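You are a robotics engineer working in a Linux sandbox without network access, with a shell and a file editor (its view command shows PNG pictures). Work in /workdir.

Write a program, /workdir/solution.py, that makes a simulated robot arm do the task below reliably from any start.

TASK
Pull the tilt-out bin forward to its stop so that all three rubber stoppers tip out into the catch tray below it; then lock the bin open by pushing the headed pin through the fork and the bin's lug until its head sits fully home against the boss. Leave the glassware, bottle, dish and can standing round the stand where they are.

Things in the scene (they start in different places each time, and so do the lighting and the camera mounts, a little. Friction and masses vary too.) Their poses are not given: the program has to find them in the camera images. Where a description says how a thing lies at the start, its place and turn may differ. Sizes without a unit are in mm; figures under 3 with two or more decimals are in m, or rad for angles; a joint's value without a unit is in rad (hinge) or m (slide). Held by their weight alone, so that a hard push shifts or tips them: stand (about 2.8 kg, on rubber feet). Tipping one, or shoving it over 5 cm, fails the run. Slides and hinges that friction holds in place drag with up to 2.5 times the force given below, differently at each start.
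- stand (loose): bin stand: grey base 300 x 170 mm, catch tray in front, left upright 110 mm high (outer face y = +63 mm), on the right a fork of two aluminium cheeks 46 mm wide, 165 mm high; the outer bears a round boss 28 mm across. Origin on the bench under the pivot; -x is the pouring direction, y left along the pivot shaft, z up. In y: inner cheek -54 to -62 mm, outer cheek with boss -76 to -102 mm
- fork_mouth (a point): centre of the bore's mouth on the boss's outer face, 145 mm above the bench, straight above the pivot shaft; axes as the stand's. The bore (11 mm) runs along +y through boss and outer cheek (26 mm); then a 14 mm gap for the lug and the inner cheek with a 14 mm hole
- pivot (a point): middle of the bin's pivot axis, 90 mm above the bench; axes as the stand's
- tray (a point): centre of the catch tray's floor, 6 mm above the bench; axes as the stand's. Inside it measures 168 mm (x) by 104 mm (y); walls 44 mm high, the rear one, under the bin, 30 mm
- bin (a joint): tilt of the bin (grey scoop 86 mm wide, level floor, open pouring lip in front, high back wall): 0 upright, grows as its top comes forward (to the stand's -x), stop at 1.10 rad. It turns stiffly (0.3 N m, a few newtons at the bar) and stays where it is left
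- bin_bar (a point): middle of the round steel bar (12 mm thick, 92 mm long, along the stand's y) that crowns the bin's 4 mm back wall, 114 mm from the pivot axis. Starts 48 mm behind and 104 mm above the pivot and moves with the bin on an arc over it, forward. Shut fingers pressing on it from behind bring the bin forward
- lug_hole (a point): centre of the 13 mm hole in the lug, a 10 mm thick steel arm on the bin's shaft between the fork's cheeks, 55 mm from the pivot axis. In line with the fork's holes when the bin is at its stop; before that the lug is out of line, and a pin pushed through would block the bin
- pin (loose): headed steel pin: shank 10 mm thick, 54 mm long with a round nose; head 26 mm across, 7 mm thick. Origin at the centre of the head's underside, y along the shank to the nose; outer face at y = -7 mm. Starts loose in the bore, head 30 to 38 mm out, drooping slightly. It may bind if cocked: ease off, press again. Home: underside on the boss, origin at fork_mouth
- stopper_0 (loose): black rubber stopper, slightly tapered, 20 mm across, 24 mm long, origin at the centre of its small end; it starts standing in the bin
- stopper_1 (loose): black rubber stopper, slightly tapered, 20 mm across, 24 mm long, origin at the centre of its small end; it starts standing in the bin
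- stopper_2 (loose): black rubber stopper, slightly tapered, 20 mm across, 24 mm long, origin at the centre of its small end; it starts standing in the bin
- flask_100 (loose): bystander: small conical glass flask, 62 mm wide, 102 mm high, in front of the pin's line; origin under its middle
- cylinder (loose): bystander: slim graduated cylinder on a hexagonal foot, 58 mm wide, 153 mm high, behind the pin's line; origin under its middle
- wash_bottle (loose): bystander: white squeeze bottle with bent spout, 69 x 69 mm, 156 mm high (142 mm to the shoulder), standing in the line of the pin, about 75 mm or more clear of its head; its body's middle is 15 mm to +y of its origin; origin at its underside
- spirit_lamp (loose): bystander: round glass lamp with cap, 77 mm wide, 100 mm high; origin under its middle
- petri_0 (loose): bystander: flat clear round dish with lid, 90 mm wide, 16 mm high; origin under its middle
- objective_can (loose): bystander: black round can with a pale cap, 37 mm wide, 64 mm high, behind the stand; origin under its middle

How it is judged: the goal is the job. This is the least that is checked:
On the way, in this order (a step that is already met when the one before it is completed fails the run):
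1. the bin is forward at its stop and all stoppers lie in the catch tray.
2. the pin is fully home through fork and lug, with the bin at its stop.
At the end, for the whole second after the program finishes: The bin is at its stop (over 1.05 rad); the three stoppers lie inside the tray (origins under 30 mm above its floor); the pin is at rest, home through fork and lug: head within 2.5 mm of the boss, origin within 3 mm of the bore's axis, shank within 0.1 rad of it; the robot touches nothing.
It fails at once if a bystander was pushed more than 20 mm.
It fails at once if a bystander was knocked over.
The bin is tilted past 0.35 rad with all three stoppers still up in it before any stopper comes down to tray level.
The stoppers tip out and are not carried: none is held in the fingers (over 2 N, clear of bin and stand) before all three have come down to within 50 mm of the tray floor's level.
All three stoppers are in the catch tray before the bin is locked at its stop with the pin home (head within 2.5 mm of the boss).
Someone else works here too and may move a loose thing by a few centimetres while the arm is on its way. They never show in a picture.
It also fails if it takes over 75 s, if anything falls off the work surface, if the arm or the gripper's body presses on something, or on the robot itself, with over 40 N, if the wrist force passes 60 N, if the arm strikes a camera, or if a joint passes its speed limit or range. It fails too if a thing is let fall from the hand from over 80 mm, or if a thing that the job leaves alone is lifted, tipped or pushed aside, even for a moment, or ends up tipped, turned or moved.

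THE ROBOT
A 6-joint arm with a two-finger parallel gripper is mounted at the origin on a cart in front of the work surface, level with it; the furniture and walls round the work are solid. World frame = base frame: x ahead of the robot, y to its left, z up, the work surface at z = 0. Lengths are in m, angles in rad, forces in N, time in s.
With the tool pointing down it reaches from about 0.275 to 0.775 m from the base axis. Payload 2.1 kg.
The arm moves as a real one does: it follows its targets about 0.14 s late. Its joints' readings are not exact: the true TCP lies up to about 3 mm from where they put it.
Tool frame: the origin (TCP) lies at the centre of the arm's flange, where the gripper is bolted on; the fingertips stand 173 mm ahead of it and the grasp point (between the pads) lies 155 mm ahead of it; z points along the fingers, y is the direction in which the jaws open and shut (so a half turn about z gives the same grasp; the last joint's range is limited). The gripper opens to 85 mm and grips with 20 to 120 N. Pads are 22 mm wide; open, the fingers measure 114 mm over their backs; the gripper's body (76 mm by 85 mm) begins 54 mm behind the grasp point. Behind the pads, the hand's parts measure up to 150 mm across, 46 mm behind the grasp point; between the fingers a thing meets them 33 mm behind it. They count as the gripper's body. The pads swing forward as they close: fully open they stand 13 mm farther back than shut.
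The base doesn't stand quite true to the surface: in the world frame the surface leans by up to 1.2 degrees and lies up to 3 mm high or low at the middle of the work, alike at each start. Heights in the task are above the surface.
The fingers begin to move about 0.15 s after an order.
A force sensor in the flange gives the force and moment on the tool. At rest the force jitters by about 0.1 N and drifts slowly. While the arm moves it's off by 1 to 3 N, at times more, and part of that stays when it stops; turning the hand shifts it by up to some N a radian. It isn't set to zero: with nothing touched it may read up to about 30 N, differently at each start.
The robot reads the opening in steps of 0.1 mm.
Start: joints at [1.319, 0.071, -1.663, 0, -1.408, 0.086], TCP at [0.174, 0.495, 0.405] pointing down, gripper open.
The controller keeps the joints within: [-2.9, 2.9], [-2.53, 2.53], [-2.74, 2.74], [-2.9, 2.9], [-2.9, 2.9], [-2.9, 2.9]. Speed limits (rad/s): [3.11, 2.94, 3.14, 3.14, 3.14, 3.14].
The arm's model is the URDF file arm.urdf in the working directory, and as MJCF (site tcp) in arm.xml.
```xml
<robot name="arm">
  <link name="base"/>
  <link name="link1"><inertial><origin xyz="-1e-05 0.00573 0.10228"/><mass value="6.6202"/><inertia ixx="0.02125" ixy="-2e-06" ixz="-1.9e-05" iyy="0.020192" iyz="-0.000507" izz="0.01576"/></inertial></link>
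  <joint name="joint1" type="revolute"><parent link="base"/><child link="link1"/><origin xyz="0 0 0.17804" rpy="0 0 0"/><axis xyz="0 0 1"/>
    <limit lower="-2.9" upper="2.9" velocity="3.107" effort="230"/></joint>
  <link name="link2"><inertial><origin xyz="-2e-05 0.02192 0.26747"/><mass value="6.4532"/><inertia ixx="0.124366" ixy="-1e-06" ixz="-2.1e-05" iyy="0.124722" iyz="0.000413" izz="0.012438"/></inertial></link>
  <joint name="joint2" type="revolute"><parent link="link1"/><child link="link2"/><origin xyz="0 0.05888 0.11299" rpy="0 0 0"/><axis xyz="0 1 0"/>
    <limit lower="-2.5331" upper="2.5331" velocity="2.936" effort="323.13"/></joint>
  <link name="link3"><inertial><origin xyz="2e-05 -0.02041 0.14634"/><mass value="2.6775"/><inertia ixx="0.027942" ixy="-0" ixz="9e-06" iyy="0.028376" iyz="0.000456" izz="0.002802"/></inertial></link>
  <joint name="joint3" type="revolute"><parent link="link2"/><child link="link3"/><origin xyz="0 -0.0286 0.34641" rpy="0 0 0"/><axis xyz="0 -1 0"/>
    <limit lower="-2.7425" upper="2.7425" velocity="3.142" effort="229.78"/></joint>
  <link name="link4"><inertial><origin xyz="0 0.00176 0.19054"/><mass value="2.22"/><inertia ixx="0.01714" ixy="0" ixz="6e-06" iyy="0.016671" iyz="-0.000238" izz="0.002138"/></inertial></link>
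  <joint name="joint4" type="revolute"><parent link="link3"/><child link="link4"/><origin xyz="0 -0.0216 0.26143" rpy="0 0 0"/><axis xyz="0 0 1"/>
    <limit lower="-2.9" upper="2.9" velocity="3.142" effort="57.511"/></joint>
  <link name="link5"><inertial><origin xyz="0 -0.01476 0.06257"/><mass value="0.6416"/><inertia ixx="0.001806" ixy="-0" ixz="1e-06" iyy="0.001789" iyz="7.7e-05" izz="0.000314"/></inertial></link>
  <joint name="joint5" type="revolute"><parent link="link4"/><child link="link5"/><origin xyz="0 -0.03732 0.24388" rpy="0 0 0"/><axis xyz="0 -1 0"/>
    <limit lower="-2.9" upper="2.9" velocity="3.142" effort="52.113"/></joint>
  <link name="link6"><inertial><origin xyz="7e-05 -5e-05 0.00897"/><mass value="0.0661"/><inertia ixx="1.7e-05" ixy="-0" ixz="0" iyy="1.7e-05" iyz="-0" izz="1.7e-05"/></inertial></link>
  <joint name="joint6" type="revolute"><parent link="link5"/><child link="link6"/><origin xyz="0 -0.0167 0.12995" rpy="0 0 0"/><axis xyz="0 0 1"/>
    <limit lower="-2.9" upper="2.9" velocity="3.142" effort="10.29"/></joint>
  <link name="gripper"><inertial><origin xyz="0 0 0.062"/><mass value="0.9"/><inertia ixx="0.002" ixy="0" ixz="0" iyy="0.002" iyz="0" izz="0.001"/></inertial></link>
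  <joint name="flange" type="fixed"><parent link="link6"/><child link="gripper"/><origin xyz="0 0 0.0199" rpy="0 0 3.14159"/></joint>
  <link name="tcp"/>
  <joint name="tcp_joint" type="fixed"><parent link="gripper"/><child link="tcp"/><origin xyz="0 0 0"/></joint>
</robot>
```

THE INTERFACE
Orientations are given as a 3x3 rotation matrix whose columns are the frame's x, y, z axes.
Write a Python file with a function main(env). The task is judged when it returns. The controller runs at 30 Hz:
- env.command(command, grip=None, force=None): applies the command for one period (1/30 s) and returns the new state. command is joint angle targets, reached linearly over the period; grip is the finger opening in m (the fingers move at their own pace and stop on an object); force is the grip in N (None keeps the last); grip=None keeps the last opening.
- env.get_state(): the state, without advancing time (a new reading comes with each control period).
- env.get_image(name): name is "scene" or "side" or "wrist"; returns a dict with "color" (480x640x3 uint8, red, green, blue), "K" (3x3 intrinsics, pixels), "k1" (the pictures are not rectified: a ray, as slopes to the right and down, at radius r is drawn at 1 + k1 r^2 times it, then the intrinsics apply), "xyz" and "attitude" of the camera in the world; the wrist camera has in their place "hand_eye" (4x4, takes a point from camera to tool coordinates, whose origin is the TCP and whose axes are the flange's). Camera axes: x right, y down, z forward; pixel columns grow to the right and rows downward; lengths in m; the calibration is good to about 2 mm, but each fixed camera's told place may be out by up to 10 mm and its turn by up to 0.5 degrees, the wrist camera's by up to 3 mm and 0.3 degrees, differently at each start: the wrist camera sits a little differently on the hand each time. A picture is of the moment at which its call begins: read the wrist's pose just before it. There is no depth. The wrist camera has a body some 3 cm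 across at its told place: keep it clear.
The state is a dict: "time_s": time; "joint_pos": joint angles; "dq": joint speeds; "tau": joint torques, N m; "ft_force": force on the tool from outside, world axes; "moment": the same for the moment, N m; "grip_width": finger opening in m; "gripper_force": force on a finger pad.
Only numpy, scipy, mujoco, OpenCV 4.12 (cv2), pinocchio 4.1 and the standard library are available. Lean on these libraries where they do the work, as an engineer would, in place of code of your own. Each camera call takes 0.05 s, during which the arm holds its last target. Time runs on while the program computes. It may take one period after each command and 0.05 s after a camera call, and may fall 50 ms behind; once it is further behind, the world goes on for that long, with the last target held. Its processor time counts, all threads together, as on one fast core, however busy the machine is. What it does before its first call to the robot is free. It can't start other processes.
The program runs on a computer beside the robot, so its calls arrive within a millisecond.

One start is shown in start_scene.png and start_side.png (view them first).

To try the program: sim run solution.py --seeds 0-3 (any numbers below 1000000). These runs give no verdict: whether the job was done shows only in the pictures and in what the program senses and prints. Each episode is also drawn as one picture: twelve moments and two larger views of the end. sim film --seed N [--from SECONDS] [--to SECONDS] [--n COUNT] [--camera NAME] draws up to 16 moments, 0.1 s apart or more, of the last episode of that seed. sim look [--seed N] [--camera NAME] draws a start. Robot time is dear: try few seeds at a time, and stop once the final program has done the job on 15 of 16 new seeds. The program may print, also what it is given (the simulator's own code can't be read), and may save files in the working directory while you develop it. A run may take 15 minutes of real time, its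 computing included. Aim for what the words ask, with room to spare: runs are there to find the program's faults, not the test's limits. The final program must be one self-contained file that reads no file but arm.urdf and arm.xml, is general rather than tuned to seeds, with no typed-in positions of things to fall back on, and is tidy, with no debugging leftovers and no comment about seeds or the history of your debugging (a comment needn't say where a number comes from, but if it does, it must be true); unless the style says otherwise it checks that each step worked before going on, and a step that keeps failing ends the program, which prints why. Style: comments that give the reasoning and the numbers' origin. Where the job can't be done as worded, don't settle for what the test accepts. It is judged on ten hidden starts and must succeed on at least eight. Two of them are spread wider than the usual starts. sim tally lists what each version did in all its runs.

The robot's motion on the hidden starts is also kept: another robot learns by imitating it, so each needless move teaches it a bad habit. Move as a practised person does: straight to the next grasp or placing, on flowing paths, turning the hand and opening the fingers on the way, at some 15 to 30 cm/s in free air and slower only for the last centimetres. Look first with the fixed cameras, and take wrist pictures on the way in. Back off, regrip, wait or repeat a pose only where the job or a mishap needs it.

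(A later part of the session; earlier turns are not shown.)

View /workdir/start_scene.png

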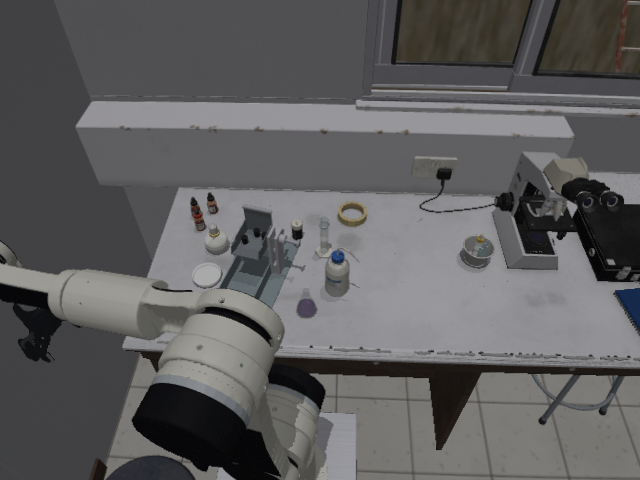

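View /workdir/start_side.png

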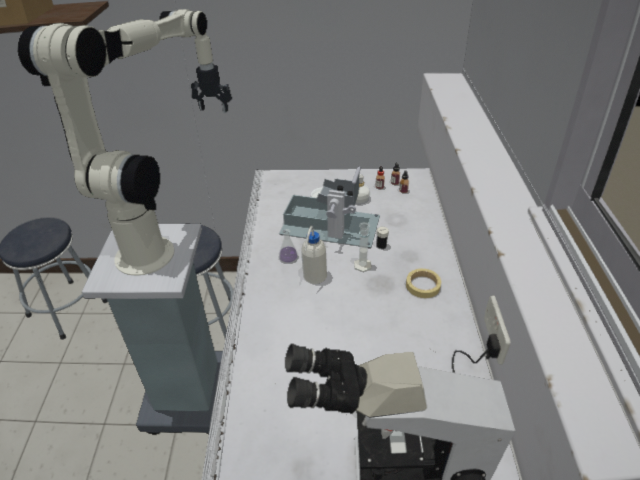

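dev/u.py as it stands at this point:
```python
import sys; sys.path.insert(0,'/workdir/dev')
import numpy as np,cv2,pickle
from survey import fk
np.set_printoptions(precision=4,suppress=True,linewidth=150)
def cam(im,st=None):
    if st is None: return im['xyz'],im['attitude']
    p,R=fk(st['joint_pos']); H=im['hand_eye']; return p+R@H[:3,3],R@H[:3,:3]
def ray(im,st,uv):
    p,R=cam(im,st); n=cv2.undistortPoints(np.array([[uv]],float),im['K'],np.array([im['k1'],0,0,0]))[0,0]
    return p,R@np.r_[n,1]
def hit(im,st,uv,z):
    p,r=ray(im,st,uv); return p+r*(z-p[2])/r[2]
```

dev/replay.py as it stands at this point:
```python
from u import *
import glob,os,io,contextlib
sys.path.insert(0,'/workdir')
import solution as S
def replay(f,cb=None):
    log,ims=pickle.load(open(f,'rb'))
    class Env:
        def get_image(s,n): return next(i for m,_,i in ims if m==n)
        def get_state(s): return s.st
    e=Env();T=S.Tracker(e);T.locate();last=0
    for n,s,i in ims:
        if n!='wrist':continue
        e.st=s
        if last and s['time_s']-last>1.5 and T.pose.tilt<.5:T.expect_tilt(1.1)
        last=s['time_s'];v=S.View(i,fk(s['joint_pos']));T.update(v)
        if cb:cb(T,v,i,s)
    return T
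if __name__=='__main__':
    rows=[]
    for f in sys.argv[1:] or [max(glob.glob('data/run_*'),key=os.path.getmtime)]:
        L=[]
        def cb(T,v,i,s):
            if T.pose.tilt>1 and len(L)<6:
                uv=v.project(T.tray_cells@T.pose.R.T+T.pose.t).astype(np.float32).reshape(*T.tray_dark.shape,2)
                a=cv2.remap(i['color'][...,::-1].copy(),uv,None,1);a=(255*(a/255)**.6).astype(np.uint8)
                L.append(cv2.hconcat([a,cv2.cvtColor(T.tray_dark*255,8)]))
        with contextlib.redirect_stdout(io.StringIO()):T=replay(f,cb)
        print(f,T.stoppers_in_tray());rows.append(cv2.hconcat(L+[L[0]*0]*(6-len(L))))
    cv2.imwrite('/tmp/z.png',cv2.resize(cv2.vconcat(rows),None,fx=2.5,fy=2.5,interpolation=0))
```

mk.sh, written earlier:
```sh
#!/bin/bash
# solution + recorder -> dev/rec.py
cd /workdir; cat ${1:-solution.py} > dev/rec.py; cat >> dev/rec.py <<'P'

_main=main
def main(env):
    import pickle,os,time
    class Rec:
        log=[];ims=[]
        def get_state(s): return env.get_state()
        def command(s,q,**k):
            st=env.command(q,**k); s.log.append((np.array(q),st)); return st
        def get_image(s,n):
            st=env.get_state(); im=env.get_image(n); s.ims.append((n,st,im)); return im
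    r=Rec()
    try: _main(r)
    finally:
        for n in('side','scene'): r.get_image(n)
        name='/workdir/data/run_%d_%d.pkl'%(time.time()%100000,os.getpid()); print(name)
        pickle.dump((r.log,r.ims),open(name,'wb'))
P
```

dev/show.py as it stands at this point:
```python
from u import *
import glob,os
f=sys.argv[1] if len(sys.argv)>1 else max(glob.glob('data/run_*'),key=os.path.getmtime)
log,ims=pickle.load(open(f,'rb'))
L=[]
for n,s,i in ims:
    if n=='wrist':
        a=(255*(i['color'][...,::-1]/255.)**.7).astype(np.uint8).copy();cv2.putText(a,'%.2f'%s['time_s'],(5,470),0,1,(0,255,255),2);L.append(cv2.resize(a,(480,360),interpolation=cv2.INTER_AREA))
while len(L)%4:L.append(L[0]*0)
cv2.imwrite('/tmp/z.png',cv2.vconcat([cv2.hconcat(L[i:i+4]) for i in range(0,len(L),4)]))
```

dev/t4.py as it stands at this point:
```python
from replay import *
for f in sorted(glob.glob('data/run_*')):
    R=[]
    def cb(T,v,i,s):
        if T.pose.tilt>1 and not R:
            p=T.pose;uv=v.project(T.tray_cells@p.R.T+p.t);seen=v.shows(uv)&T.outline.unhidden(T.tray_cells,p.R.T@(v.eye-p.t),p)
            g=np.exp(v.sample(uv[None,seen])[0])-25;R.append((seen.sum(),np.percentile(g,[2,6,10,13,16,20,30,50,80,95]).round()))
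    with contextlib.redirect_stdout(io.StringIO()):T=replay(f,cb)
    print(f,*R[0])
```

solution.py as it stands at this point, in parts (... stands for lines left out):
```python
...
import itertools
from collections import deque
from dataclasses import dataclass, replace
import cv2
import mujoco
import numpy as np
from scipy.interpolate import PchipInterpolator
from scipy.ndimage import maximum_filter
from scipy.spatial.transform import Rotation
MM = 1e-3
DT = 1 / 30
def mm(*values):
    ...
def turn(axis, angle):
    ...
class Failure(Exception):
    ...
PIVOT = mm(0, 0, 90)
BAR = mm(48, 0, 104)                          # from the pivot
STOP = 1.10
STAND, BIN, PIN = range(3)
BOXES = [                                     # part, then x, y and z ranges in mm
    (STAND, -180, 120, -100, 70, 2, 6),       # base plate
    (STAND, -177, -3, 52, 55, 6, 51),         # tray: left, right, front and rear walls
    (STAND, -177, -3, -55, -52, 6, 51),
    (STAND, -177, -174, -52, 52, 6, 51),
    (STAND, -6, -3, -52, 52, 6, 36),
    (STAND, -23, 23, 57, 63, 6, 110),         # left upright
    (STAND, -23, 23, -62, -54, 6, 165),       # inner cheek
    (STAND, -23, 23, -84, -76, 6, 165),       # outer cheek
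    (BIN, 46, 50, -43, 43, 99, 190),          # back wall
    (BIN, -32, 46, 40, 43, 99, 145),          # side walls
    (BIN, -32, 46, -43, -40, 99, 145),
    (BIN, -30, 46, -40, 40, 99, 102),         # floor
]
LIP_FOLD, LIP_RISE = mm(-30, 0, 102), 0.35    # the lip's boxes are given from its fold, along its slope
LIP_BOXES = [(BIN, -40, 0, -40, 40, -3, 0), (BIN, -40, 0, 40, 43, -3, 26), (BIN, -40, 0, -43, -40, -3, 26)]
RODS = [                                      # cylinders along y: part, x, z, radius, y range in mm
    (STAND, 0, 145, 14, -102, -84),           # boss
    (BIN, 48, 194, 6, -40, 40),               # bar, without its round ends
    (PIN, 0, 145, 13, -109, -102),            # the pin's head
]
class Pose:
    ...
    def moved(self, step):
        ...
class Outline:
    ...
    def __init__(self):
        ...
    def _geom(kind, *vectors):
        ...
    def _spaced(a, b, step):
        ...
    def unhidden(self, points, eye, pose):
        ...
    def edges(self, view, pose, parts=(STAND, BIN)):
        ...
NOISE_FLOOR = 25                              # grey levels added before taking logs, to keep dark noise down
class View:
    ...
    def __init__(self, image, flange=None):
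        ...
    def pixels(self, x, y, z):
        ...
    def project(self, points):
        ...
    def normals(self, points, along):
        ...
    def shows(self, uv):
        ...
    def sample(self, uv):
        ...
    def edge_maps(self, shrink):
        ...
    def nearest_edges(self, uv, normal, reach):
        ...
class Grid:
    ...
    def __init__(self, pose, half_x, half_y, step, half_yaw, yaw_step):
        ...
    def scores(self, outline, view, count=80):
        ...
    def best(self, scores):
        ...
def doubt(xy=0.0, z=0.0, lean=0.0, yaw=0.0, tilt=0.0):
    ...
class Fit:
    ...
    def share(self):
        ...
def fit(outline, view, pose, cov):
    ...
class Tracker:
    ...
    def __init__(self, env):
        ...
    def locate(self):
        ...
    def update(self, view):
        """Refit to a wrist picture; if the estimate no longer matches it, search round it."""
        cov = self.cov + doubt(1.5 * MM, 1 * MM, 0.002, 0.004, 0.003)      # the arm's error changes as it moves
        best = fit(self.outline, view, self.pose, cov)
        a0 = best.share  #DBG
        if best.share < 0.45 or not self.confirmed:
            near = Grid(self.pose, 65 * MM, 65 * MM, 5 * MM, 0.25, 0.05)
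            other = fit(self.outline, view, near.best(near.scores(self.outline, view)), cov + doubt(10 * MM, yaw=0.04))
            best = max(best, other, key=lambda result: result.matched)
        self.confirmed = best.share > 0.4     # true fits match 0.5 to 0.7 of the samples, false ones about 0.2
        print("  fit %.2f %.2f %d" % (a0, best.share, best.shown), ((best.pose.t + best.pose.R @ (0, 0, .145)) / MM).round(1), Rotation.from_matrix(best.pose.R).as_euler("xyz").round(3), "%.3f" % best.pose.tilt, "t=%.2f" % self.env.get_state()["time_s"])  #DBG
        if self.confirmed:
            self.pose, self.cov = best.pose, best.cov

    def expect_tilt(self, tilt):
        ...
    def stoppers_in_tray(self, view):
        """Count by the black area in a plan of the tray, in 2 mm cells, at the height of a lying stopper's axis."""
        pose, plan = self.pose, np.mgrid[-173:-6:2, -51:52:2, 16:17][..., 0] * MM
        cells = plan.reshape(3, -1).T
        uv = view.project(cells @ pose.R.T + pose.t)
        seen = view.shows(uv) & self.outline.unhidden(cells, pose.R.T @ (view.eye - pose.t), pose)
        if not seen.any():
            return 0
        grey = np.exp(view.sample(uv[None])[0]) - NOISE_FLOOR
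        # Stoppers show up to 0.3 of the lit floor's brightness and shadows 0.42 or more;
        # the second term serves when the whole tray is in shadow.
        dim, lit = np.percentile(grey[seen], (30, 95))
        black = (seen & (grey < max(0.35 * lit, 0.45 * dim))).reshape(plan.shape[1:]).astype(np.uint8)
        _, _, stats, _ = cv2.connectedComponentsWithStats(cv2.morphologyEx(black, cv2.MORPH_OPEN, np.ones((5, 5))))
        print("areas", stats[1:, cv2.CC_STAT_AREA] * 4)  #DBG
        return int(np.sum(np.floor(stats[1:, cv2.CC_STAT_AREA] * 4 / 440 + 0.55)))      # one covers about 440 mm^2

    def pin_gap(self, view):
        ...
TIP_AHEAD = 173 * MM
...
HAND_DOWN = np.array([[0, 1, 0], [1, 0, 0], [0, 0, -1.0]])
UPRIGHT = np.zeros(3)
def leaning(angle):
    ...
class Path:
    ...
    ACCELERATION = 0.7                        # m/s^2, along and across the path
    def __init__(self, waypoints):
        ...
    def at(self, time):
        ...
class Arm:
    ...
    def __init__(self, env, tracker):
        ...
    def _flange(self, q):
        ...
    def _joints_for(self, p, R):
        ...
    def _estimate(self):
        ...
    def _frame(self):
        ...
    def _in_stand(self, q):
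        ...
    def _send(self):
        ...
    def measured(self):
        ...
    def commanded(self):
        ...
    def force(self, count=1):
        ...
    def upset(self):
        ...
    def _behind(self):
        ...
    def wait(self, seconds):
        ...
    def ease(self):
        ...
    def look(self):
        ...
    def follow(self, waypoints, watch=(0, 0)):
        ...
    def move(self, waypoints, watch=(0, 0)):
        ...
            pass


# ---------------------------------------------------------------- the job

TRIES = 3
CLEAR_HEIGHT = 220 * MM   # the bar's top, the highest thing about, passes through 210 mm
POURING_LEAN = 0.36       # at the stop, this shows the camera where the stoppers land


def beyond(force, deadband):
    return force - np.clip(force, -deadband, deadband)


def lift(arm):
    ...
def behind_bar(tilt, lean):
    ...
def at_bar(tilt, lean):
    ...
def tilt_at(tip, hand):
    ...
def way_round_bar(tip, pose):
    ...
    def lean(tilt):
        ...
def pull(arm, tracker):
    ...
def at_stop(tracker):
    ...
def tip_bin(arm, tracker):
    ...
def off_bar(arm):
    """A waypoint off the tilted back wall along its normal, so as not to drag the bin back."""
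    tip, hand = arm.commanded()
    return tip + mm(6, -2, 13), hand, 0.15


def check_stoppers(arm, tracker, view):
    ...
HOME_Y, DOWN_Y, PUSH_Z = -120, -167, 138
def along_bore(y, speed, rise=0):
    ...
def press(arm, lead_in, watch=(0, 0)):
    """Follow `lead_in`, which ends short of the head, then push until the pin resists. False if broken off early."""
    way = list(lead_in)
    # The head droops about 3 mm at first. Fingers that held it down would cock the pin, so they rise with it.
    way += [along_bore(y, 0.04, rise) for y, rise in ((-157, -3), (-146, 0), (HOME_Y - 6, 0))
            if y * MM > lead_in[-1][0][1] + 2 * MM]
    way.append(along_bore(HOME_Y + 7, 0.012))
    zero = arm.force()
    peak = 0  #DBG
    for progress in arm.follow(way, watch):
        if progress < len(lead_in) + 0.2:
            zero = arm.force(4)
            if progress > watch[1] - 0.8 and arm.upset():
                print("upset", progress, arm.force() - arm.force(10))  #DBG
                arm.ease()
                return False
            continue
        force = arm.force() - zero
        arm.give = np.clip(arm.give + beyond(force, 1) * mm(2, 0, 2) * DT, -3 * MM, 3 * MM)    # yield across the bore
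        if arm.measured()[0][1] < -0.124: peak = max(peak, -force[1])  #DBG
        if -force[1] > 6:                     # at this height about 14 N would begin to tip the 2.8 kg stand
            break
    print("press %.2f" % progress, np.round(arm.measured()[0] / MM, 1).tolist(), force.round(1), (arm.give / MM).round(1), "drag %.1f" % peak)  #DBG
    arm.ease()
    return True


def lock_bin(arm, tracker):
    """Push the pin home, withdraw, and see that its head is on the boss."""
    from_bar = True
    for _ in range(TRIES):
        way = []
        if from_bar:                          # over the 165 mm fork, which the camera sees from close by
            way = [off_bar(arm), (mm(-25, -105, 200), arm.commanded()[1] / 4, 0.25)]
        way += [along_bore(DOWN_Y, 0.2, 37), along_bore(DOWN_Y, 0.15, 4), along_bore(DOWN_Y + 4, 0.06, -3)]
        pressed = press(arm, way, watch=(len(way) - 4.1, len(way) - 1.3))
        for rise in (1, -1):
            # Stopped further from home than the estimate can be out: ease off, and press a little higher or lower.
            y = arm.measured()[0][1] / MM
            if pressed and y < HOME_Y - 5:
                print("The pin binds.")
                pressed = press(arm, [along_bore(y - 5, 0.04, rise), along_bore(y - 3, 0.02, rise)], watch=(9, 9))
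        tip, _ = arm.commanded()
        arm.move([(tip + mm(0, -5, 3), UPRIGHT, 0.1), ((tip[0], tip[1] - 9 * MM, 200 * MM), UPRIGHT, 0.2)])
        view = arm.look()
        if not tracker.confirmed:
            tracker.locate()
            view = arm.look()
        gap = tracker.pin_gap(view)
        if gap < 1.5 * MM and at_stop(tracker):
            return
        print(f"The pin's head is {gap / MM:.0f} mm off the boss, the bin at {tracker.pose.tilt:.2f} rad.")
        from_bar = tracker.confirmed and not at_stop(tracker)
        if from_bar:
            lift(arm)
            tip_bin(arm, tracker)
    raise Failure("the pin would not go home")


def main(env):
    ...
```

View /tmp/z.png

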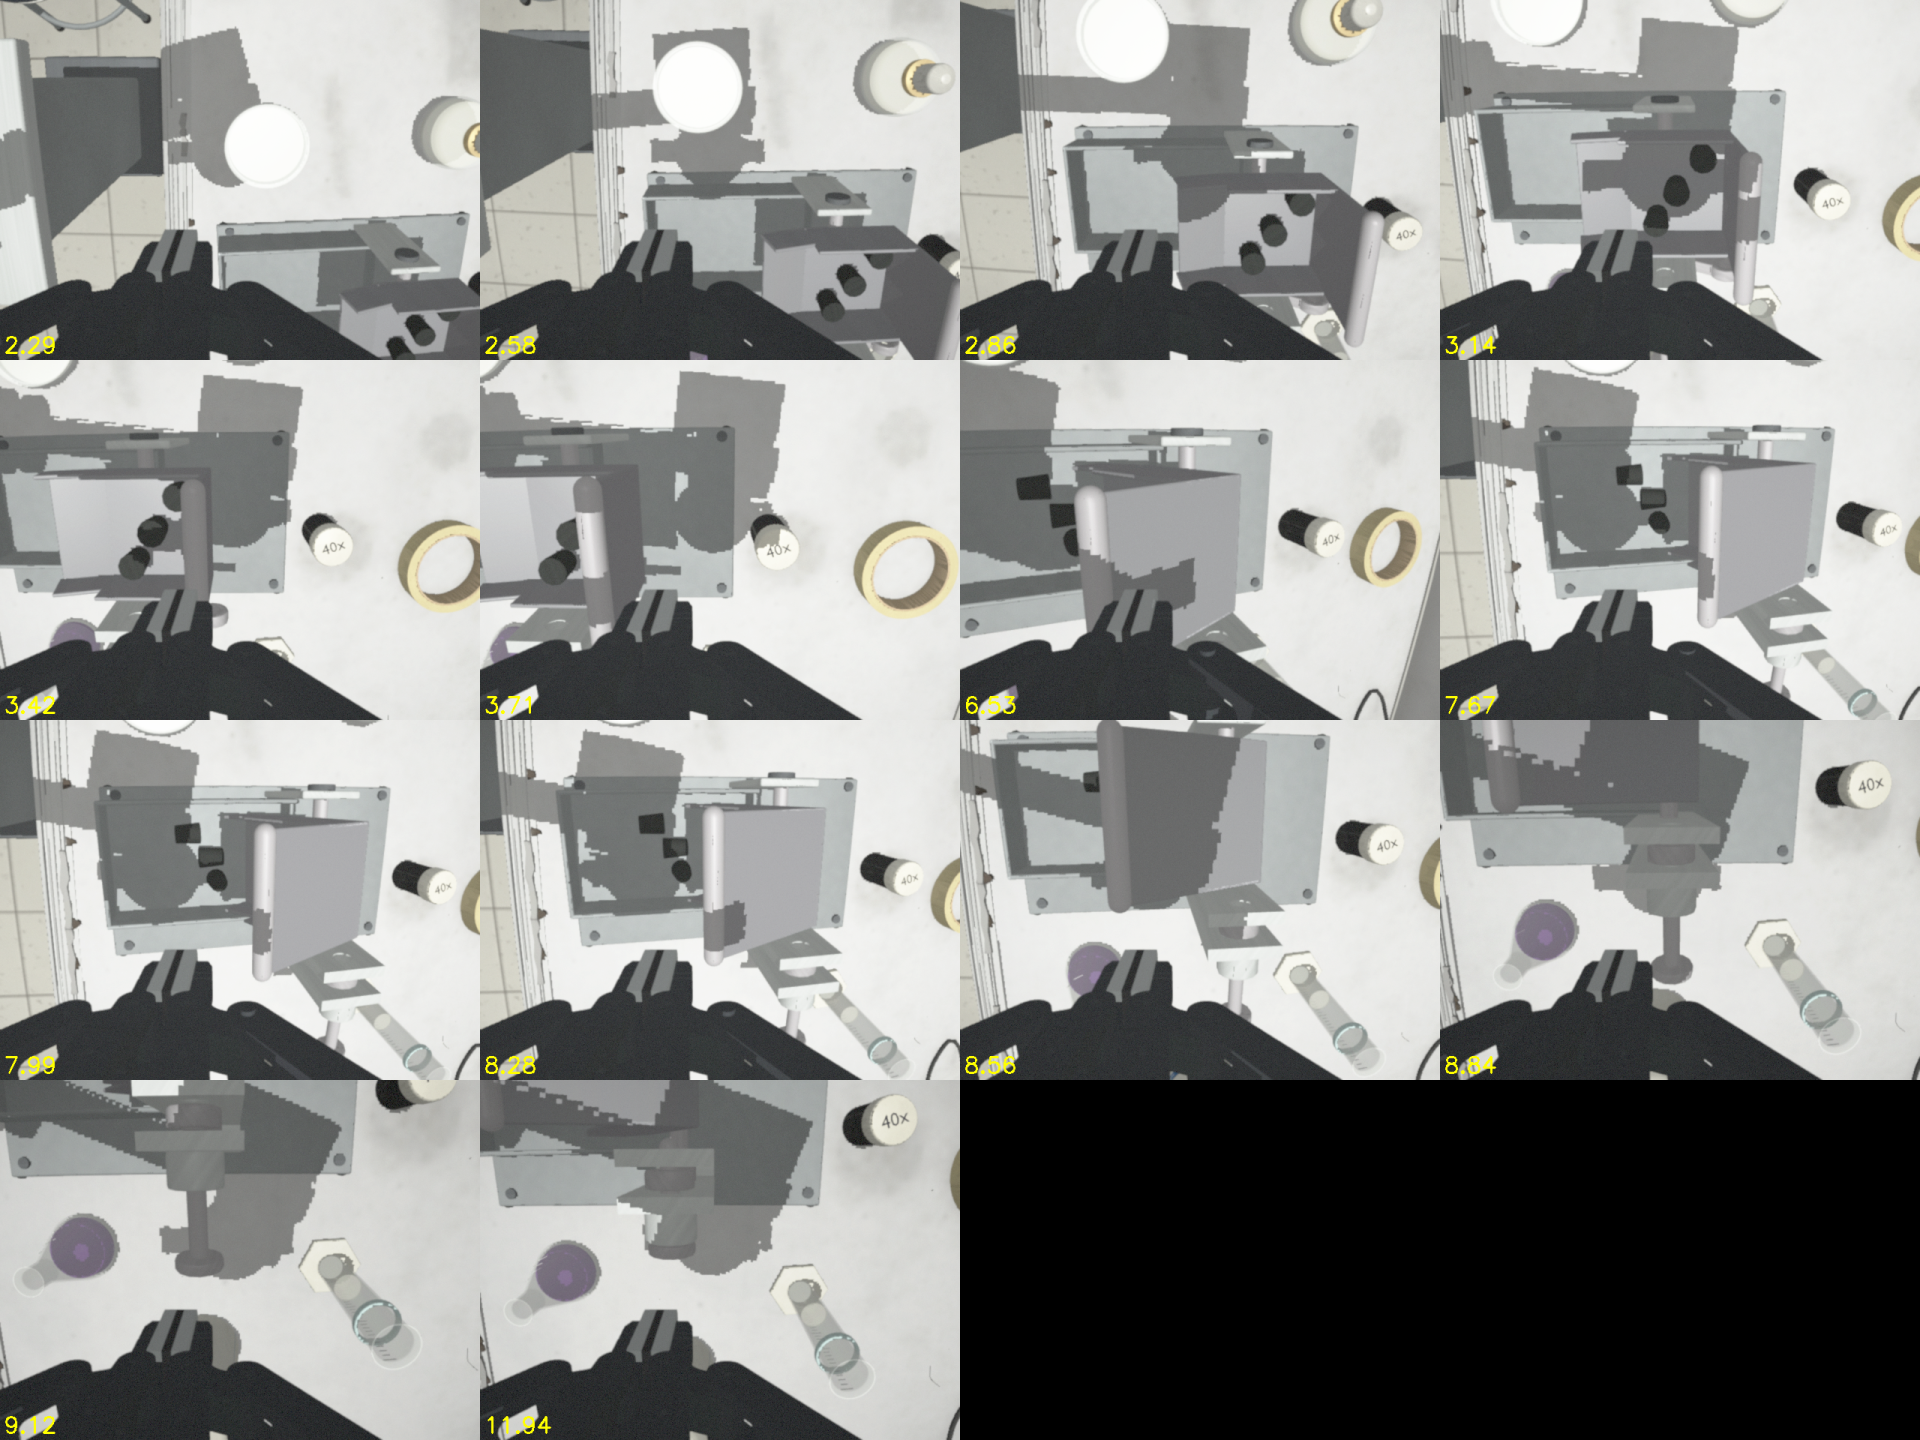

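```bash
cd /workdir; python - <<'E'
s=open('solution.py').read()
s=s.replace("POURING_LEAN = 0.36","POURING_LEAN = 0.42")
s=s.replace('''        return int(np.sum(np.floor(stats[1:, cv2.CC_STAT_AREA] * 4 / 440 + 0.55)))      # one covers about 440 mm^2
''','''        # One covers about 440 mm^2 (110 cells); a smaller patch is one that is partly hidden.
        return sum(max(1, int(area / 110 + 0.5)) for area in stats[1:, cv2.CC_STAT_AREA])
''')
open('solution.py','w').write(s)
E
cat > dev/speed.py <<'E'
from u import *
im=np.full((300*len(sys.argv[1:]),1500,3),255,np.uint8)
for k,f in enumerate(sys.argv[1:]):
    log,ims=pickle.load(open(f,'rb'));t=np.array([s['time_s'] for q,s in log])
    P=np.array([(lambda p,R:p+.173*R[:,2])(*fk(s['joint_pos'])) for q,s in log])
    v=np.linalg.norm(np.diff(P,axis=0),axis=1)/np.diff(t)
    for y in(0,.1,.2,.3):cv2.line(im,(0,int(300*k+290-y*700)),(1500,int(300*k+290-y*700)),(200,200,200))
    for n,s,i in ims:cv2.line(im,(int(s['time_s']*120),300*k+280),(int(s['time_s']*120),300*k+299),(0,0,255))
    cv2.polylines(im,[np.c_[t[1:]*120,300*k+290-v*700].astype(np.int32)],False,(0,0,0),1,cv2.LINE_AA)
    print(np.round(t[1:][np.diff(t)>.09],2),np.round(np.diff(t)[np.diff(t)>.09],2))
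cv2.imwrite('/tmp/z.png',im)
E
python dev/speed.py data/run_18991* data/run_18978* data/run_19000*
cat > dev/t5.py <<'E'
from replay import *
import copy,time
rng=np.random.default_rng(0);res={}
for f in sorted(glob.glob('data/run_*'))[2:]:
    k=[0]
    def cb(T,v,i,s):
        k[0]+=1
        for mag in (.015,.03,.05,.10):
            U=copy.copy(T);a=rng.uniform(0,7);d=np.array([mag*np.cos(a),mag*np.sin(a),0,0,0,rng.uniform(-.15,.15),0]);U.pose=T.pose.moved(d)
            t=time.time();U.update(v);t=time.time()-t
            e=np.linalg.norm(U.pose.t+U.pose.R@[0,0,.15]-T.pose.t-T.pose.R@[0,0,.15])
            res.setdefault((mag,T.pose.tilt>.5),[]).append((U.confirmed and e<.004,not U.confirmed,U.confirmed and e>=.004,t))
    with contextlib.redirect_stdout(io.StringIO()):replay(f,cb)
for k in sorted(res):print(k,len(res[k]),'ok/lost/wrong/time',np.mean(res[k],0))
E
python dev/t5.py
```

View /tmp/z.png

```text
[] []
[] []
[] []
(0.015, np.False_) 54 ok/lost/wrong/time [0.9444 0.     0.0556 0.0829]
(0.015, np.True_) 72 ok/lost/wrong/time [0.9167 0.     0.0833 0.0907]
(0.03, np.False_) 54 ok/lost/wrong/time [1.     0.     0.     0.0866]
(0.03, np.True_) 72 ok/lost/wrong/time [0.875  0.0833 0.0417 0.0899]
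(0.05, np.False_) 54 ok/lost/wrong/time [1.     0.     0.     0.0882]
(0.05, np.True_) 72 ok/lost/wrong/time [0.7639 0.1667 0.0694 0.0895]
(0.1, np.False_) 54 ok/lost/wrong/time [0.     0.9815 0.0185 0.0851]
(0.1, np.True_) 72 ok/lost/wrong/time [0.     0.9583 0.0417 0.0879]
```

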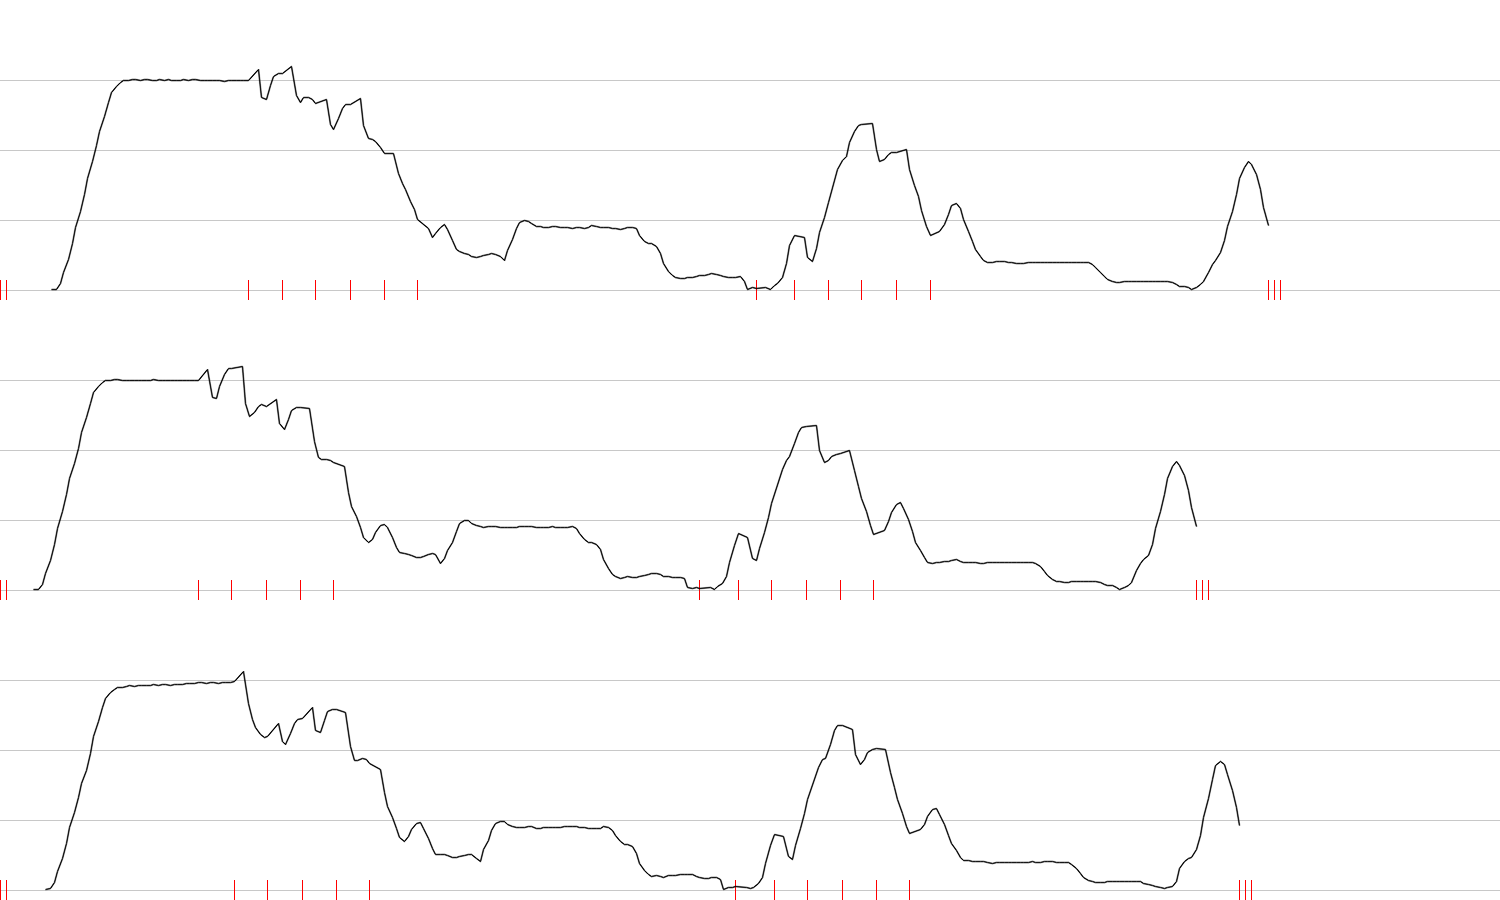

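```bash
cd /workdir; python - <<'E'
s=open('solution.py').read()
a=s.index('        """Refit to a wrist'); b=s.index('        print("  fit')
s=s[:a]+'''        """Refit to a wrist picture. The stand may have been moved, so the best pose round about competes."""
        cov = self.cov + doubt(1.5 * MM, 1 * MM, 0.002, 0.004, 0.003)      # the arm's error changes as it moves
        best = fit(self.outline, view, self.pose, cov)
        a0 = best.share  #DBG
        near = Grid(self.pose, 64 * MM, 64 * MM, 4 * MM, 0.24, 0.04)
        guess = near.best(near.scores(self.outline, view))
        if np.linalg.norm(guess.t - best.pose.t) > 5 * MM or best.share < 0.5:
            other = fit(self.outline, view, guess, cov + doubt(10 * MM, yaw=0.04))
            if other.matched > 1.05 * best.matched:
                best = other
        self.confirmed = best.share > 0.42    # true fits match 0.5 to 0.7 of the samples, false ones mostly under 0.35
'''+s[b:]
open('solution.py','w').write(s)
t=open('dev/t5.py').read()
t=t.replace("def cb(T,v,i,s):","def cb(T,v,i,s):\n        global sh")
t=t.replace("            res.setdefault","            if U.confirmed and e>.004 or (not U.confirmed and mag<.06):print(f[9:14],round(s['time_s'],1),mag,U.confirmed,(U.pose.t-T.pose.t).round(3),out.getvalue().split('fit')[-1][:14],file=sys.stderr)\n            res.setdefault").replace("io.StringIO()","out").replace("rng=","out=io.StringIO();rng=")
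t+="\nimport re;a=np.array(re.findall(r'fit (\\S+) (\\S+)',out.getvalue()),float);print(np.percentile(a[::5,1],[0,2,10,50]),np.percentile(a[4::5,1],[50,90,98,100]))"
open('dev/t5.py','w').write(t)
E
OMP_NUM_THREADS=1 python dev/t5.py
```

```text
(0.015, np.False_) 54 ok/lost/wrong/time [1.     0.     0.     0.1161]
(0.015, np.True_) 72 ok/lost/wrong/time [0.9306 0.0139 0.0556 0.1107]
(0.03, np.False_) 54 ok/lost/wrong/time [1.     0.     0.     0.1169]
(0.03, np.True_) 72 ok/lost/wrong/time [0.8611 0.0833 0.0556 0.1124]
(0.05, np.False_) 54 ok/lost/wrong/time [0.9815 0.     0.0185 0.1205]
(0.05, np.True_) 72 ok/lost/wrong/time [0.8611 0.0833 0.0556 0.1114]
(0.1, np.False_) 54 ok/lost/wrong/time [0.     0.963  0.037  0.1135]
(0.1, np.True_) 72 ok/lost/wrong/time [0.     0.9722 0.0278 0.1109]
[0.46  0.48  0.535 0.62 ] [0.21  0.35  0.435 0.51 ]
18650 6.4 0.05 False [ 0.049 -0.007  0.   ]  0.12 0.36 741
18657 5.5 0.015 True [-0.016 -0.001 -0.001]  0.17 0.46 441
18657 5.5 0.03 True [-0.016 -0.001 -0.001]  0.25 0.57 459
18657 5.5 0.05 True [-0.017 -0.001 -0.   ]  0.07 0.52 434
18657 7.1 0.03 False [-0.027  0.014  0.   ]  0.19 0.37 648
18657 7.4 0.015 True [ 0.027  0.001 -0.001]  0.20 0.45 668
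18657 7.4 0.03 True [ 0.027  0.001 -0.   ]  0.12 0.48 671
18657 7.4 0.05 True [ 0.027  0.001 -0.   ]  0.16 0.47 670
18657 7.4 0.1 True [ 0.027  0.001 -0.   ]  0.08 0.48 671
18657 7.7 0.015 True [ 0.011  0.    -0.001]  0.27 0.48 421
18657 7.7 0.03 True [ 0.011  0.    -0.001]  0.13 0.49 422
18657 7.7 0.05 False [-0.048  0.014  0.   ]  0.16 0.16 306
18657 8.9 0.015 True [ 0.004 -0.    -0.001]  0.18 0.54 480
18657 8.9 0.03 True [ 0.003 -0.    -0.001]  0.13 0.51 436
18657 8.9 0.05 True [ 0.003 -0.    -0.001]  0.14 0.54 481
18659 2.4 0.05 True [ 0.007 -0.003 -0.001]  0.12 0.44 539
18706 6.1 0.03 False [0.007 0.029 0.   ]  0.14 0.28 798
18707 2.5 0.1 True [-0.036  0.003 -0.   ]  0.13 0.43 604
18707 6.6 0.05 False [0.003 0.05  0.   ]  0.16 0.18 439
18707 10.3 0.05 False [ 0.012 -0.048  0.   ]  0.07 0.29 491
18976 9.1 0.03 False [0.025 0.017 0.   ]  0.16 0.34 332
18976 9.1 0.05 False [ 0.046 -0.021  0.   ]  0.14 0.17 423
18978 7.3 0.03 False [ 0.009 -0.029  0.   ]  0.14 0.16 467
18978 7.3 0.05 True [-0.015  0.003  0.   ]  0.00 0.46 321
18978 7.3 0.1 True [-0.16   0.031 -0.   ]  0.15 0.51 118
18991 2.1 0.1 True [-0.03   0.009 -0.   ]  0.13 0.44 448
18991 7.8 0.03 False [-0.018 -0.024  0.   ]  0.12 0.21 372
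19000 6.7 0.03 False [-0.009 -0.029  0.   ]  0.17 0.36 504
19000 7.0 0.05 False [0.05  0.005 0.   ]  0.10 0.08 666
19000 10.3 0.015 False [0.015 0.001 0.   ]  0.15 0.32 380
```

```bash
cd /workdir; python - <<'E'
s=open('solution.py').read()
s=s.replace("tip + mm(6, -2, 13), hand, 0.15","tip + mm(6, -6, 13), hand, 0.15")
s=s.replace("watch=(len(way) - 4.1, len(way) - 1.3)","watch=(len(way) - 3.8, len(way) - 1.3)")
open('solution.py','w').write(s)
common='''
BIAS=np.zeros(3); N={'pic':0,'pin':0,'press':0,'pull':0}
_vi=View.__init__
def vi(self,image,flange=None):
    _vi(self,image,flange); hook(self,flange); self.eye=self.eye+BIAS
View.__init__=vi
'''
open('dev/fa.py','w').write(s+common+'''
BIAS[:]=(-.028,.02,0)
def hook(v,fl):
    if fl is None: return
    N['pic']+=1
    if N['pic']==5: BIAS[:]=0; print('** jump')
    if N['pin']:
        N['pin']+=1; BIAS[:]=(.025,-.012,0) if N['pin'] in(2,3) else 0
_lb=lock_bin
def lock_bin(a,t):
    N['pin']=1; f=a.force
    def force(c=1):
        if N['press']==0 and a.measured()[0][2]<.14 and a.measured()[0][1]>-.142: N['press']=1; print('** bind'); return f(c)-(0,9,0)
        return f(c)
    a.force=force; _lb(a,t)
''')
open('dev/fb.py','w').write(s+common+'''
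def hook(v,fl):
    if fl is not None and N['pull']==0: BIAS[:]=(0,.1,0)
    else: BIAS[:]=0
_pull=pull
def pull(a,t):
    f=a.force
    def force(c=1):
        return f(c)+((0,0,30) if N['pull']==1 and a.measured()[0][2]<.2 and a.measured()[0][0]<0 and tilt_at(*a.measured())>1.0 else 0)
    a.force=force; r=_pull(a,t); a.force=f; N['pull']+=1; return r
''')
E
dev/mk.sh dev/fa.py; sim run dev/rec.py --seeds 9; dev/mk.sh dev/fb.py; sim run dev/rec.py --seeds 10
```

```text
seed 9: ran (13.38 s, 0.3 s of it while the program computed)
  peaks (forces smoothed over 0.04 s; joint_speed as a share of its limit): {'wrist_N': 12.89, 'joint_speed': 0.43}
  printed:
    locate 0.45 [array([0.496, 0.086, 0.   ]), array([0.499, 0.08 , 0.   ])]
      fit 0.58 0.58 398 [503.4  82.8 135.5] [-0.005  0.013  0.185] -0.002 t=1.95
      fit 0.55 0.55 514 [504.   85.1 138.9] [-0.01   0.021  0.181] -0.006 t=2.23
      fit 0.56 0.56 620 [505.3  85.5 139. ] [-0.009  0.025  0.18 ] -0.008 t=2.52
      fit 0.55 0.55 632 [504.7  85.6 138.6] [-0.009  0.021  0.183] -0.005 t=2.80
    ** jump
      fit 0.12 0.51 538 [533.3  66.  138.8] [-0.009  0.021  0.184] -0.007 t=3.08
    pull False 3.01 tilt 0.000 drag 6.0 peak 0.0 out 0.0 
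      fit 0.57 0.57 477 [532.   65.8 139.4] [-0.01   0.018  0.187] 0.007 t=3.20
    The bin is not yet at its stop.
      fit 0.61 0.61 513 [531.5  65.7 139.2] [-0.01   0.016  0.189] 0.004 t=3.72
      fit 0.61 0.61 619 [532.2  65.9 138.9] [-0.011  0.016  0.188] 0.004 t=4.00
      fit 0.63 0.63 577 [532.1  66.3 139.6] [-0.012  0.015  0.188] 0.002 t=4.28
    pull True 14.57 tilt 1.141 drag 4.7 peak 11.7 out 2.2 0.01:0/-1 0.01:0/0 0.01:0/-1 0.04:6/-1 0.12:6/0 0.22:5/0 0.32:6/-0 0.42:5/-1 0.52:5/1 0.63:5/0 0.73:5/1 0.83:5/1 0.92:4/-0 1.00:5/-0 1.03:5/8 1.06:4/5 1.09:4/-1 1.11:4/-2 1.14:4/-1 1.14:11/-2
      fit 0.59 0.59 507 [532.   64.6 138.8] [-0.01   0.013  0.186] 1.105 t=7.37
    areas [412 424 444]
      fit 0.19 0.51 468 [557.5  52.6 140. ] [-0.008  0.016  0.181] 1.105 t=7.85
      fit 0.60 0.60 348 [558.   52.4 140.6] [-0.008  0.018  0.184] 1.105 t=8.13
      fit 0.12 0.56 406 [533.1  65.1 141.1] [-0.009  0.017  0.192] 1.103 t=8.42
      fit 0.60 0.60 335 [533.7  65.6 141.4] [-0.01   0.017  0.189] 1.104 t=8.70
    ** bind
    press 7.49 [0.1, -141.4, 138.1] [  0.7 -10.5   1.3] [0. 0. 0.] drag 10.5
    The pin binds.
    press 3.60 [0.1, -120.3, 138.3] [-0.3 -7.1  2.8] [0.  0.  0.3] drag 0.7
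      fit 0.65 0.65 430 [532.8  65.7 142.6] [-0.011  0.016  0.188] 1.104 t=11.98
    gap -0.5 0.63 0.44
    Done: three stoppers in the tray, the bin at 1.10 rad, the pin home.
    /workdir/data/run_19318_2038.pkl
seed 9 drawn, picture: /workdir/pics/film_33_9.png
1 run
seed 10: ran (15.88 s, 0.2 s of it while the program computed)
  peaks (forces smoothed over 0.04 s; joint_speed as a share of its limit): {'wrist_N': 13.87, 'joint_speed': 0.32}
  printed:
    locate 0.38 [array([0.589, 0.02 , 0.   ]), array([0.586, 0.029, 0.   ])]
      fit 0.14 0.18 405 [631.3  64.7 137.2] [ 0.     0.008 -0.27 ] -0.002 t=1.87
      fit 0.19 0.21 383 [639.1   8.5 146.2] [ 0.004  0.006 -0.268] -0.002 t=2.15
      fit 0.18 0.18 309 [586.2  24.7 147.7] [-0.002  0.002 -0.207] 0.000 t=2.43
      fit 0.14 0.23 486 [539.7  69.2 145.1] [ 0.005 -0.006 -0.246] 0.001 t=2.72
      fit 0.11 0.15 507 [600.1  60.4 144.2] [-0.002  0.002  0.011] 0.000 t=3.00
    pull False 3.01 tilt 0.000 drag 6.0 peak 0.0 out 0.0 
      fit 0.12 0.17 350 [538.5  83.7 148.9] [ 0.004  0.003 -0.197] -0.024 t=3.18
    The bin is not yet at its stop.
    locate 0.37 [array([0.589, 0.013, 0.   ]), array([0.583, 0.025, 0.   ])]
      fit 0.62 0.62 548 [584.2  17.1 138.9] [-0.017  0.012 -0.248] -0.002 t=3.92
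      fit 0.63 0.63 638 [584.1  16.7 137.8] [-0.019  0.013 -0.252] -0.001 t=4.20
      fit 0.65 0.65 519 [584.1  16.9 138.4] [-0.019  0.012 -0.251] -0.000 t=4.48
    pull False 13.17 tilt 1.008 drag 5.8 peak 29.6 out -0.8 0.00:0/1 0.00:1/0 0.00:1/-0 0.02:7/-1 0.11:8/-1 0.21:7/-3 0.31:6/-4 0.41:7/-5 0.52:6/-3 0.62:6/-4 0.72:6/-5 0.82:6/-5 0.92:6/-5 0.99:5/-4
      fit 0.58 0.58 507 [584.3  15.1 136.7] [-0.02   0.016 -0.254] 1.010 t=6.67
    The bin is not yet at its stop.
      fit 0.68 0.68 466 [584.   16.  137.2] [-0.019  0.017 -0.254] 1.013 t=7.38
      fit 0.60 0.60 619 [584.2  15.4 136.1] [-0.02   0.018 -0.255] 1.015 t=7.67
      fit 0.61 0.61 531 [584.2  15.7 136.3] [-0.021  0.017 -0.254] 1.017 t=7.95
    pull True 6.28 tilt 1.107 drag 6.0 peak 13.2 out -0.1 1.01:0/-1 1.01:0/-1 1.01:1/-0 1.01:0/-2 1.01:-0/-1 1.02:6/-4 1.04:6/-3 1.06:5/2 1.08:6/4 1.10:5/0
      fit 0.55 0.55 500 [584.3  15.1 136.7] [-0.02   0.018 -0.255] 1.102 t=9.77
    areas [424 420 424]
      fit 0.57 0.57 467 [584.5  15.3 137. ] [-0.02   0.019 -0.255] 1.102 t=10.25
      fit 0.63 0.63 357 [584.8  15.5 137.8] [-0.018  0.019 -0.255] 1.106 t=10.53
      fit 0.71 0.71 437 [585.1  16.  138.8] [-0.018  0.018 -0.251] 1.104 t=10.82
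      fit 0.70 0.70 293 [585.5  16.1 139.5] [-0.019  0.017 -0.254] 1.103 t=11.10
    press 6.87 [-0.2, -152.7, 135.9] [-0.3 -6.   2.5] [0.  0.  0.2] drag 6.0
    The pin binds.
    press 4.71 [0.1, -118.8, 138.4] [-0.5 -6.4  3.6] [-0.   0.   0.5] drag 2.1
      fit 0.68 0.68 450 [585.5  16.2 139.8] [-0.019  0.017 -0.256] 1.101 t=14.48
    gap -0.5 0.63 0.44
    Done: three stoppers in the tray, the bin at 1.10 rad, the pin home.
    /workdir/data/run_19394_2060.pkl
seed 10 drawn, picture: /workdir/pics/film_34_10.png
1 run
```

```bash
cd /workdir; python - <<'E'
s=open('solution.py').read()
s=s.replace("((-157, -3), (-146, 0), (HOME_Y - 6, 0))","((-152, -2), (-141, 0), (HOME_Y - 6, 0))")
s=s.replace("along_bore(DOWN_Y, 0.15, 4), along_bore(DOWN_Y + 4, 0.06, -3)]","along_bore(DOWN_Y, 0.15, 2), along_bore(DOWN_Y + 4, 0.06, -6)]")
s=s.replace("progress < len(lead_in) + 0.2","progress < len(lead_in) + 0.4")
s=s.replace("    # The head droops about 3 mm at first. Fingers that held it down would cock the pin, so they rise with it.\n","    # With 1 mm of play in the bore the head droops 2 to 5 mm at first. Fingers that held it down\n    # would cock the pin, so they are already rising when they meet it.\n")
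open('solution.py','w').write(s)
E
dev/mk.sh; sim run dev/rec.py --seeds 10,100-106 | grep -v '  fit 0.[0-9]* 0.[5-9]' | cut -c1-150
```

```text
seed 10: ran (11.75 s, 0.15 s of it while the program computed)
  peaks (forces smoothed over 0.04 s; joint_speed as a share of its limit): {'wrist_N': 13.18, 'joint_speed': 0.32}
  printed:
    locate 0.38 [array([0.589, 0.02 , 0.   ]), array([0.586, 0.029, 0.   ])]
    pull True 14.39 tilt 1.117 drag 5.4 peak 12.7 out -1.0 0.00:0/-0 0.00:0/1 0.00:1/1 0.03:7/-0 0.11:6/-1 0.22:6/-3 0.32:6/-4 0.42:6/-4 0.52:7/-3 0.6
    areas [444 428 404]
    press 8.71 [-0.0, -118.8, 138.3] [-0.9 -7.   3.5] [0.  0.  0.4] drag 0.8
    gap -0.5 0.63 0.44
    Done: three stoppers in the tray, the bin at 1.10 rad, the pin home.
    /workdir/data/run_19561_2104.pkl
seed 100: ran (12.71 s, 0.42 s of it while the program computed)
  peaks (forces smoothed over 0.04 s; joint_speed as a share of its limit): {'wrist_N': 13.54, 'joint_speed': 0.33}
  printed:
    locate 0.35 [array([0.626, 0.069, 0.   ]), array([0.617, 0.054, 0.   ])]
      fit 0.28 0.45 600 [620.6  78.2 137.2] [-0.022  0.006 -0.329] -0.001 t=2.17
      fit 0.41 0.41 669 [624.2  78.9 136. ] [-0.024  0.014 -0.332] -0.006 t=2.96
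      fit 0.49 0.49 461 [622.8  81.7 138.1] [-0.021  0.009 -0.33 ] -0.001 t=3.52
    pull True 14.56 tilt 1.140 drag 4.2 peak 13.1 out 2.2 0.00:-0/0 0.00:0/-0 0.00:1/-1 0.03:6/-1 0.11:6/1 0.22:6/-2 0.32:5/-3 0.42:5/-1 0.52:6/0 0.62
    areas [860 348]
      fit 0.37 0.37 380 [620.5  78.8 135.4] [-0.021  0.016 -0.332] 1.108 t=7.21
      fit 0.39 0.39 438 [622.3  79.8 138.5] [-0.024  0.017 -0.333] 1.106 t=7.49
    upset 2.9365735206794747 [-0.06224235 -1.09232031 -0.04547192]
    gap 33.5 0.63 0.63
    The pin's head is 34 mm off the boss, the bin at 1.10 rad.
    press 6.68 [-0.1, -119.2, 138.2] [-0.9 -6.8  4.2] [0.  0.  0.4] drag 0.4
    gap 0.0 0.64 0.53
    Done: three stoppers in the tray, the bin at 1.10 rad, the pin home.
    /workdir/data/run_19612_2103.pkl
seed 101: ran (12.17 s, 0.39 s of it while the program computed)
  peaks (forces smoothed over 0.04 s; joint_speed as a share of its limit): {'wrist_N': 14.93, 'joint_speed': 0.37}
  printed:
    locate 0.44 [array([0.536, 0.038, 0.   ]), array([0.539, 0.008, 0.   ])]
    pull True 14.76 tilt 1.142 drag 6.1 peak 14.6 out 0.7 0.00:0/-1 0.00:0/-0 0.00:0/-2 0.03:8/-2 0.11:8/-0 0.21:7/-3 0.31:7/-2 0.41:7/-3 0.51:7/-1 0.
    areas [188 436 396]
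    press 8.69 [0.2, -119.1, 138.3] [-0.4 -6.3  3.3] [-0.   0.   0.4] drag 0.6
    gap -0.5 0.66 0.49
    Done: three stoppers in the tray, the bin at 1.11 rad, the pin home.
    /workdir/data/run_19561_2107.pkl
seed 102: ran (12.07 s, 0.47 s of it while the program computed)
  peaks (forces smoothed over 0.04 s; joint_speed as a share of its limit): {'wrist_N': 13.61, 'joint_speed': 0.35}
  printed:
    locate 0.3 [array([ 0.608, -0.04 ,  0.   ]), array([ 0.593, -0.025,  0.   ])]
    pull True 14.37 tilt 1.113 drag 4.3 peak 12.4 out -1.1 0.00:0/-0 0.00:-0/0 0.00:0/1 0.02:6/-2 0.10:6/-0 0.21:6/-4 0.31:6/-4 0.41:4/-4 0.51:6/-1 0.
    areas [476 428 288]
    press 8.47 [-0.0, -121.7, 138.1] [ 0.3 -6.2  3.5] [0.  0.  0.3] drag 1.3
    gap 0.0 0.6 0.43
    Done: three stoppers in the tray, the bin at 1.10 rad, the pin home.
    /workdir/data/run_19559_2108.pkl
seed 103: ran (12.36 s, 0.33 s of it while the program computed)
  peaks (forces smoothed over 0.04 s; joint_speed as a share of its limit): {'wrist_N': 12.83, 'joint_speed': 0.41}
  printed:
    locate 0.45 [array([ 0.588, -0.059,  0.   ]), array([ 0.579, -0.041,  0.   ])]
    pull True 14.55 tilt 1.138 drag 5.3 peak 12.5 out 2.8 0.00:0/-0 0.00:0/0 0.00:0/-0 0.03:1/-0 0.11:7/2 0.22:6/-1 0.32:6/-2 0.42:5/-1 0.52:5/1 0.62:
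    areas [384 420 236]
    press 8.72 [0.1, -119.0, 138.2] [-0.6 -6.6  2.3] [ 0.  0. -0.] drag 0.6
    gap -0.5 0.59 0.43
    Done: three stoppers in the tray, the bin at 1.10 rad, the pin home.
    /workdir/data/run_19633_2136.pkl
seed 104: ran (11.76 s, 0.16 s of it while the program computed)
  peaks (forces smoothed over 0.04 s; joint_speed as a share of its limit): {'wrist_N': 11.44, 'joint_speed': 0.32}
  printed:
    locate 0.41 [array([0.629, 0.072, 0.   ]), array([0.629, 0.06 , 0.   ])]
    pull True 14.53 tilt 1.141 drag 4.3 peak 11.4 out 1.7 0.00:2/-0 0.00:1/1 0.00:1/1 0.03:6/-0 0.11:5/-0 0.22:5/-1 0.32:4/-0 0.42:5/-1 0.53:5/0 0.63:
    areas [452 416 452]
    press 8.65 [-0.1, -119.3, 138.1] [-1.  -6.5  3.1] [-0.   0.   0.2] drag 1.0
    gap -1.0 0.6 0.43
    Done: three stoppers in the tray, the bin at 1.10 rad, the pin home.
    /workdir/data/run_19633_2139.pkl
seed 105: ran (11.66 s, 0.11 s of it while the program computed)
  peaks (forces smoothed over 0.04 s; joint_speed as a share of its limit): {'wrist_N': 13.35, 'joint_speed': 0.35}
  printed:
    locate 0.37 [array([0.583, 0.121, 0.   ]), array([0.598, 0.094, 0.   ])]
    pull True 14.82 tilt 1.155 drag 2.8 peak 11.3 out 3.8 0.00:-0/0 0.00:-0/-0 0.00:1/-1 0.04:1/-0 0.12:6/0 0.22:5/-2 0.32:5/-1 0.42:5/-0 0.52:5/0 0.6
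    areas [428 412 448]
    press 8.57 [0.1, -120.7, 138.3] [-0.  -7.   3.5] [-0.1  0.   0.3] drag 2.1
    gap -1.0 0.61 0.43
    Done: three stoppers in the tray, the bin at 1.10 rad, the pin home.
    /workdir/data/run_19654_2142.pkl
seed 106: ran (9.8 s, 0.37 s of it while the program computed)
  peaks (forces smoothed over 0.04 s; joint_speed as a share of its limit): {'wrist_N': 12.92, 'joint_speed': 0.29}
  printed:
    locate 0.36 [array([ 0.61 , -0.011,  0.   ]), array([ 0.613, -0.038,  0.   ])]
    pull True 14.72 tilt 1.148 drag 4.5 peak 11.7 out 2.8 0.00:0/-1 0.00:-0/-1 0.00:0/-0 0.04:6/-1 0.12:7/0 0.22:5/-2 0.32:5/-2 0.42:5/-1 0.52:7/-0 0.
    areas [360 284]
    areas [304 208]
    areas [324 228]
    areas [304 188]
    Stopped: only 2 of the three stoppers can be seen in the tray, so the bin is left unlocked.
    /workdir/data/run_19664_2162.pkl
seed 10 drawn, picture: /workdir/pics/film_42_10.png
seed 100 drawn, picture: /workdir/pics/film_42_100.png
seed 101 drawn, picture: /workdir/pics/film_42_101.png
seed 102 drawn, picture: /workdir/pics/film_42_102.png
seed 103 drawn, picture: /workdir/pics/film_42_103.png
seed 104 drawn, picture: /workdir/pics/film_42_104.png
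seed 105 drawn, picture: /workdir/pics/film_42_105.png
seed 106 drawn, picture: /workdir/pics/film_42_106.png
8 run
```

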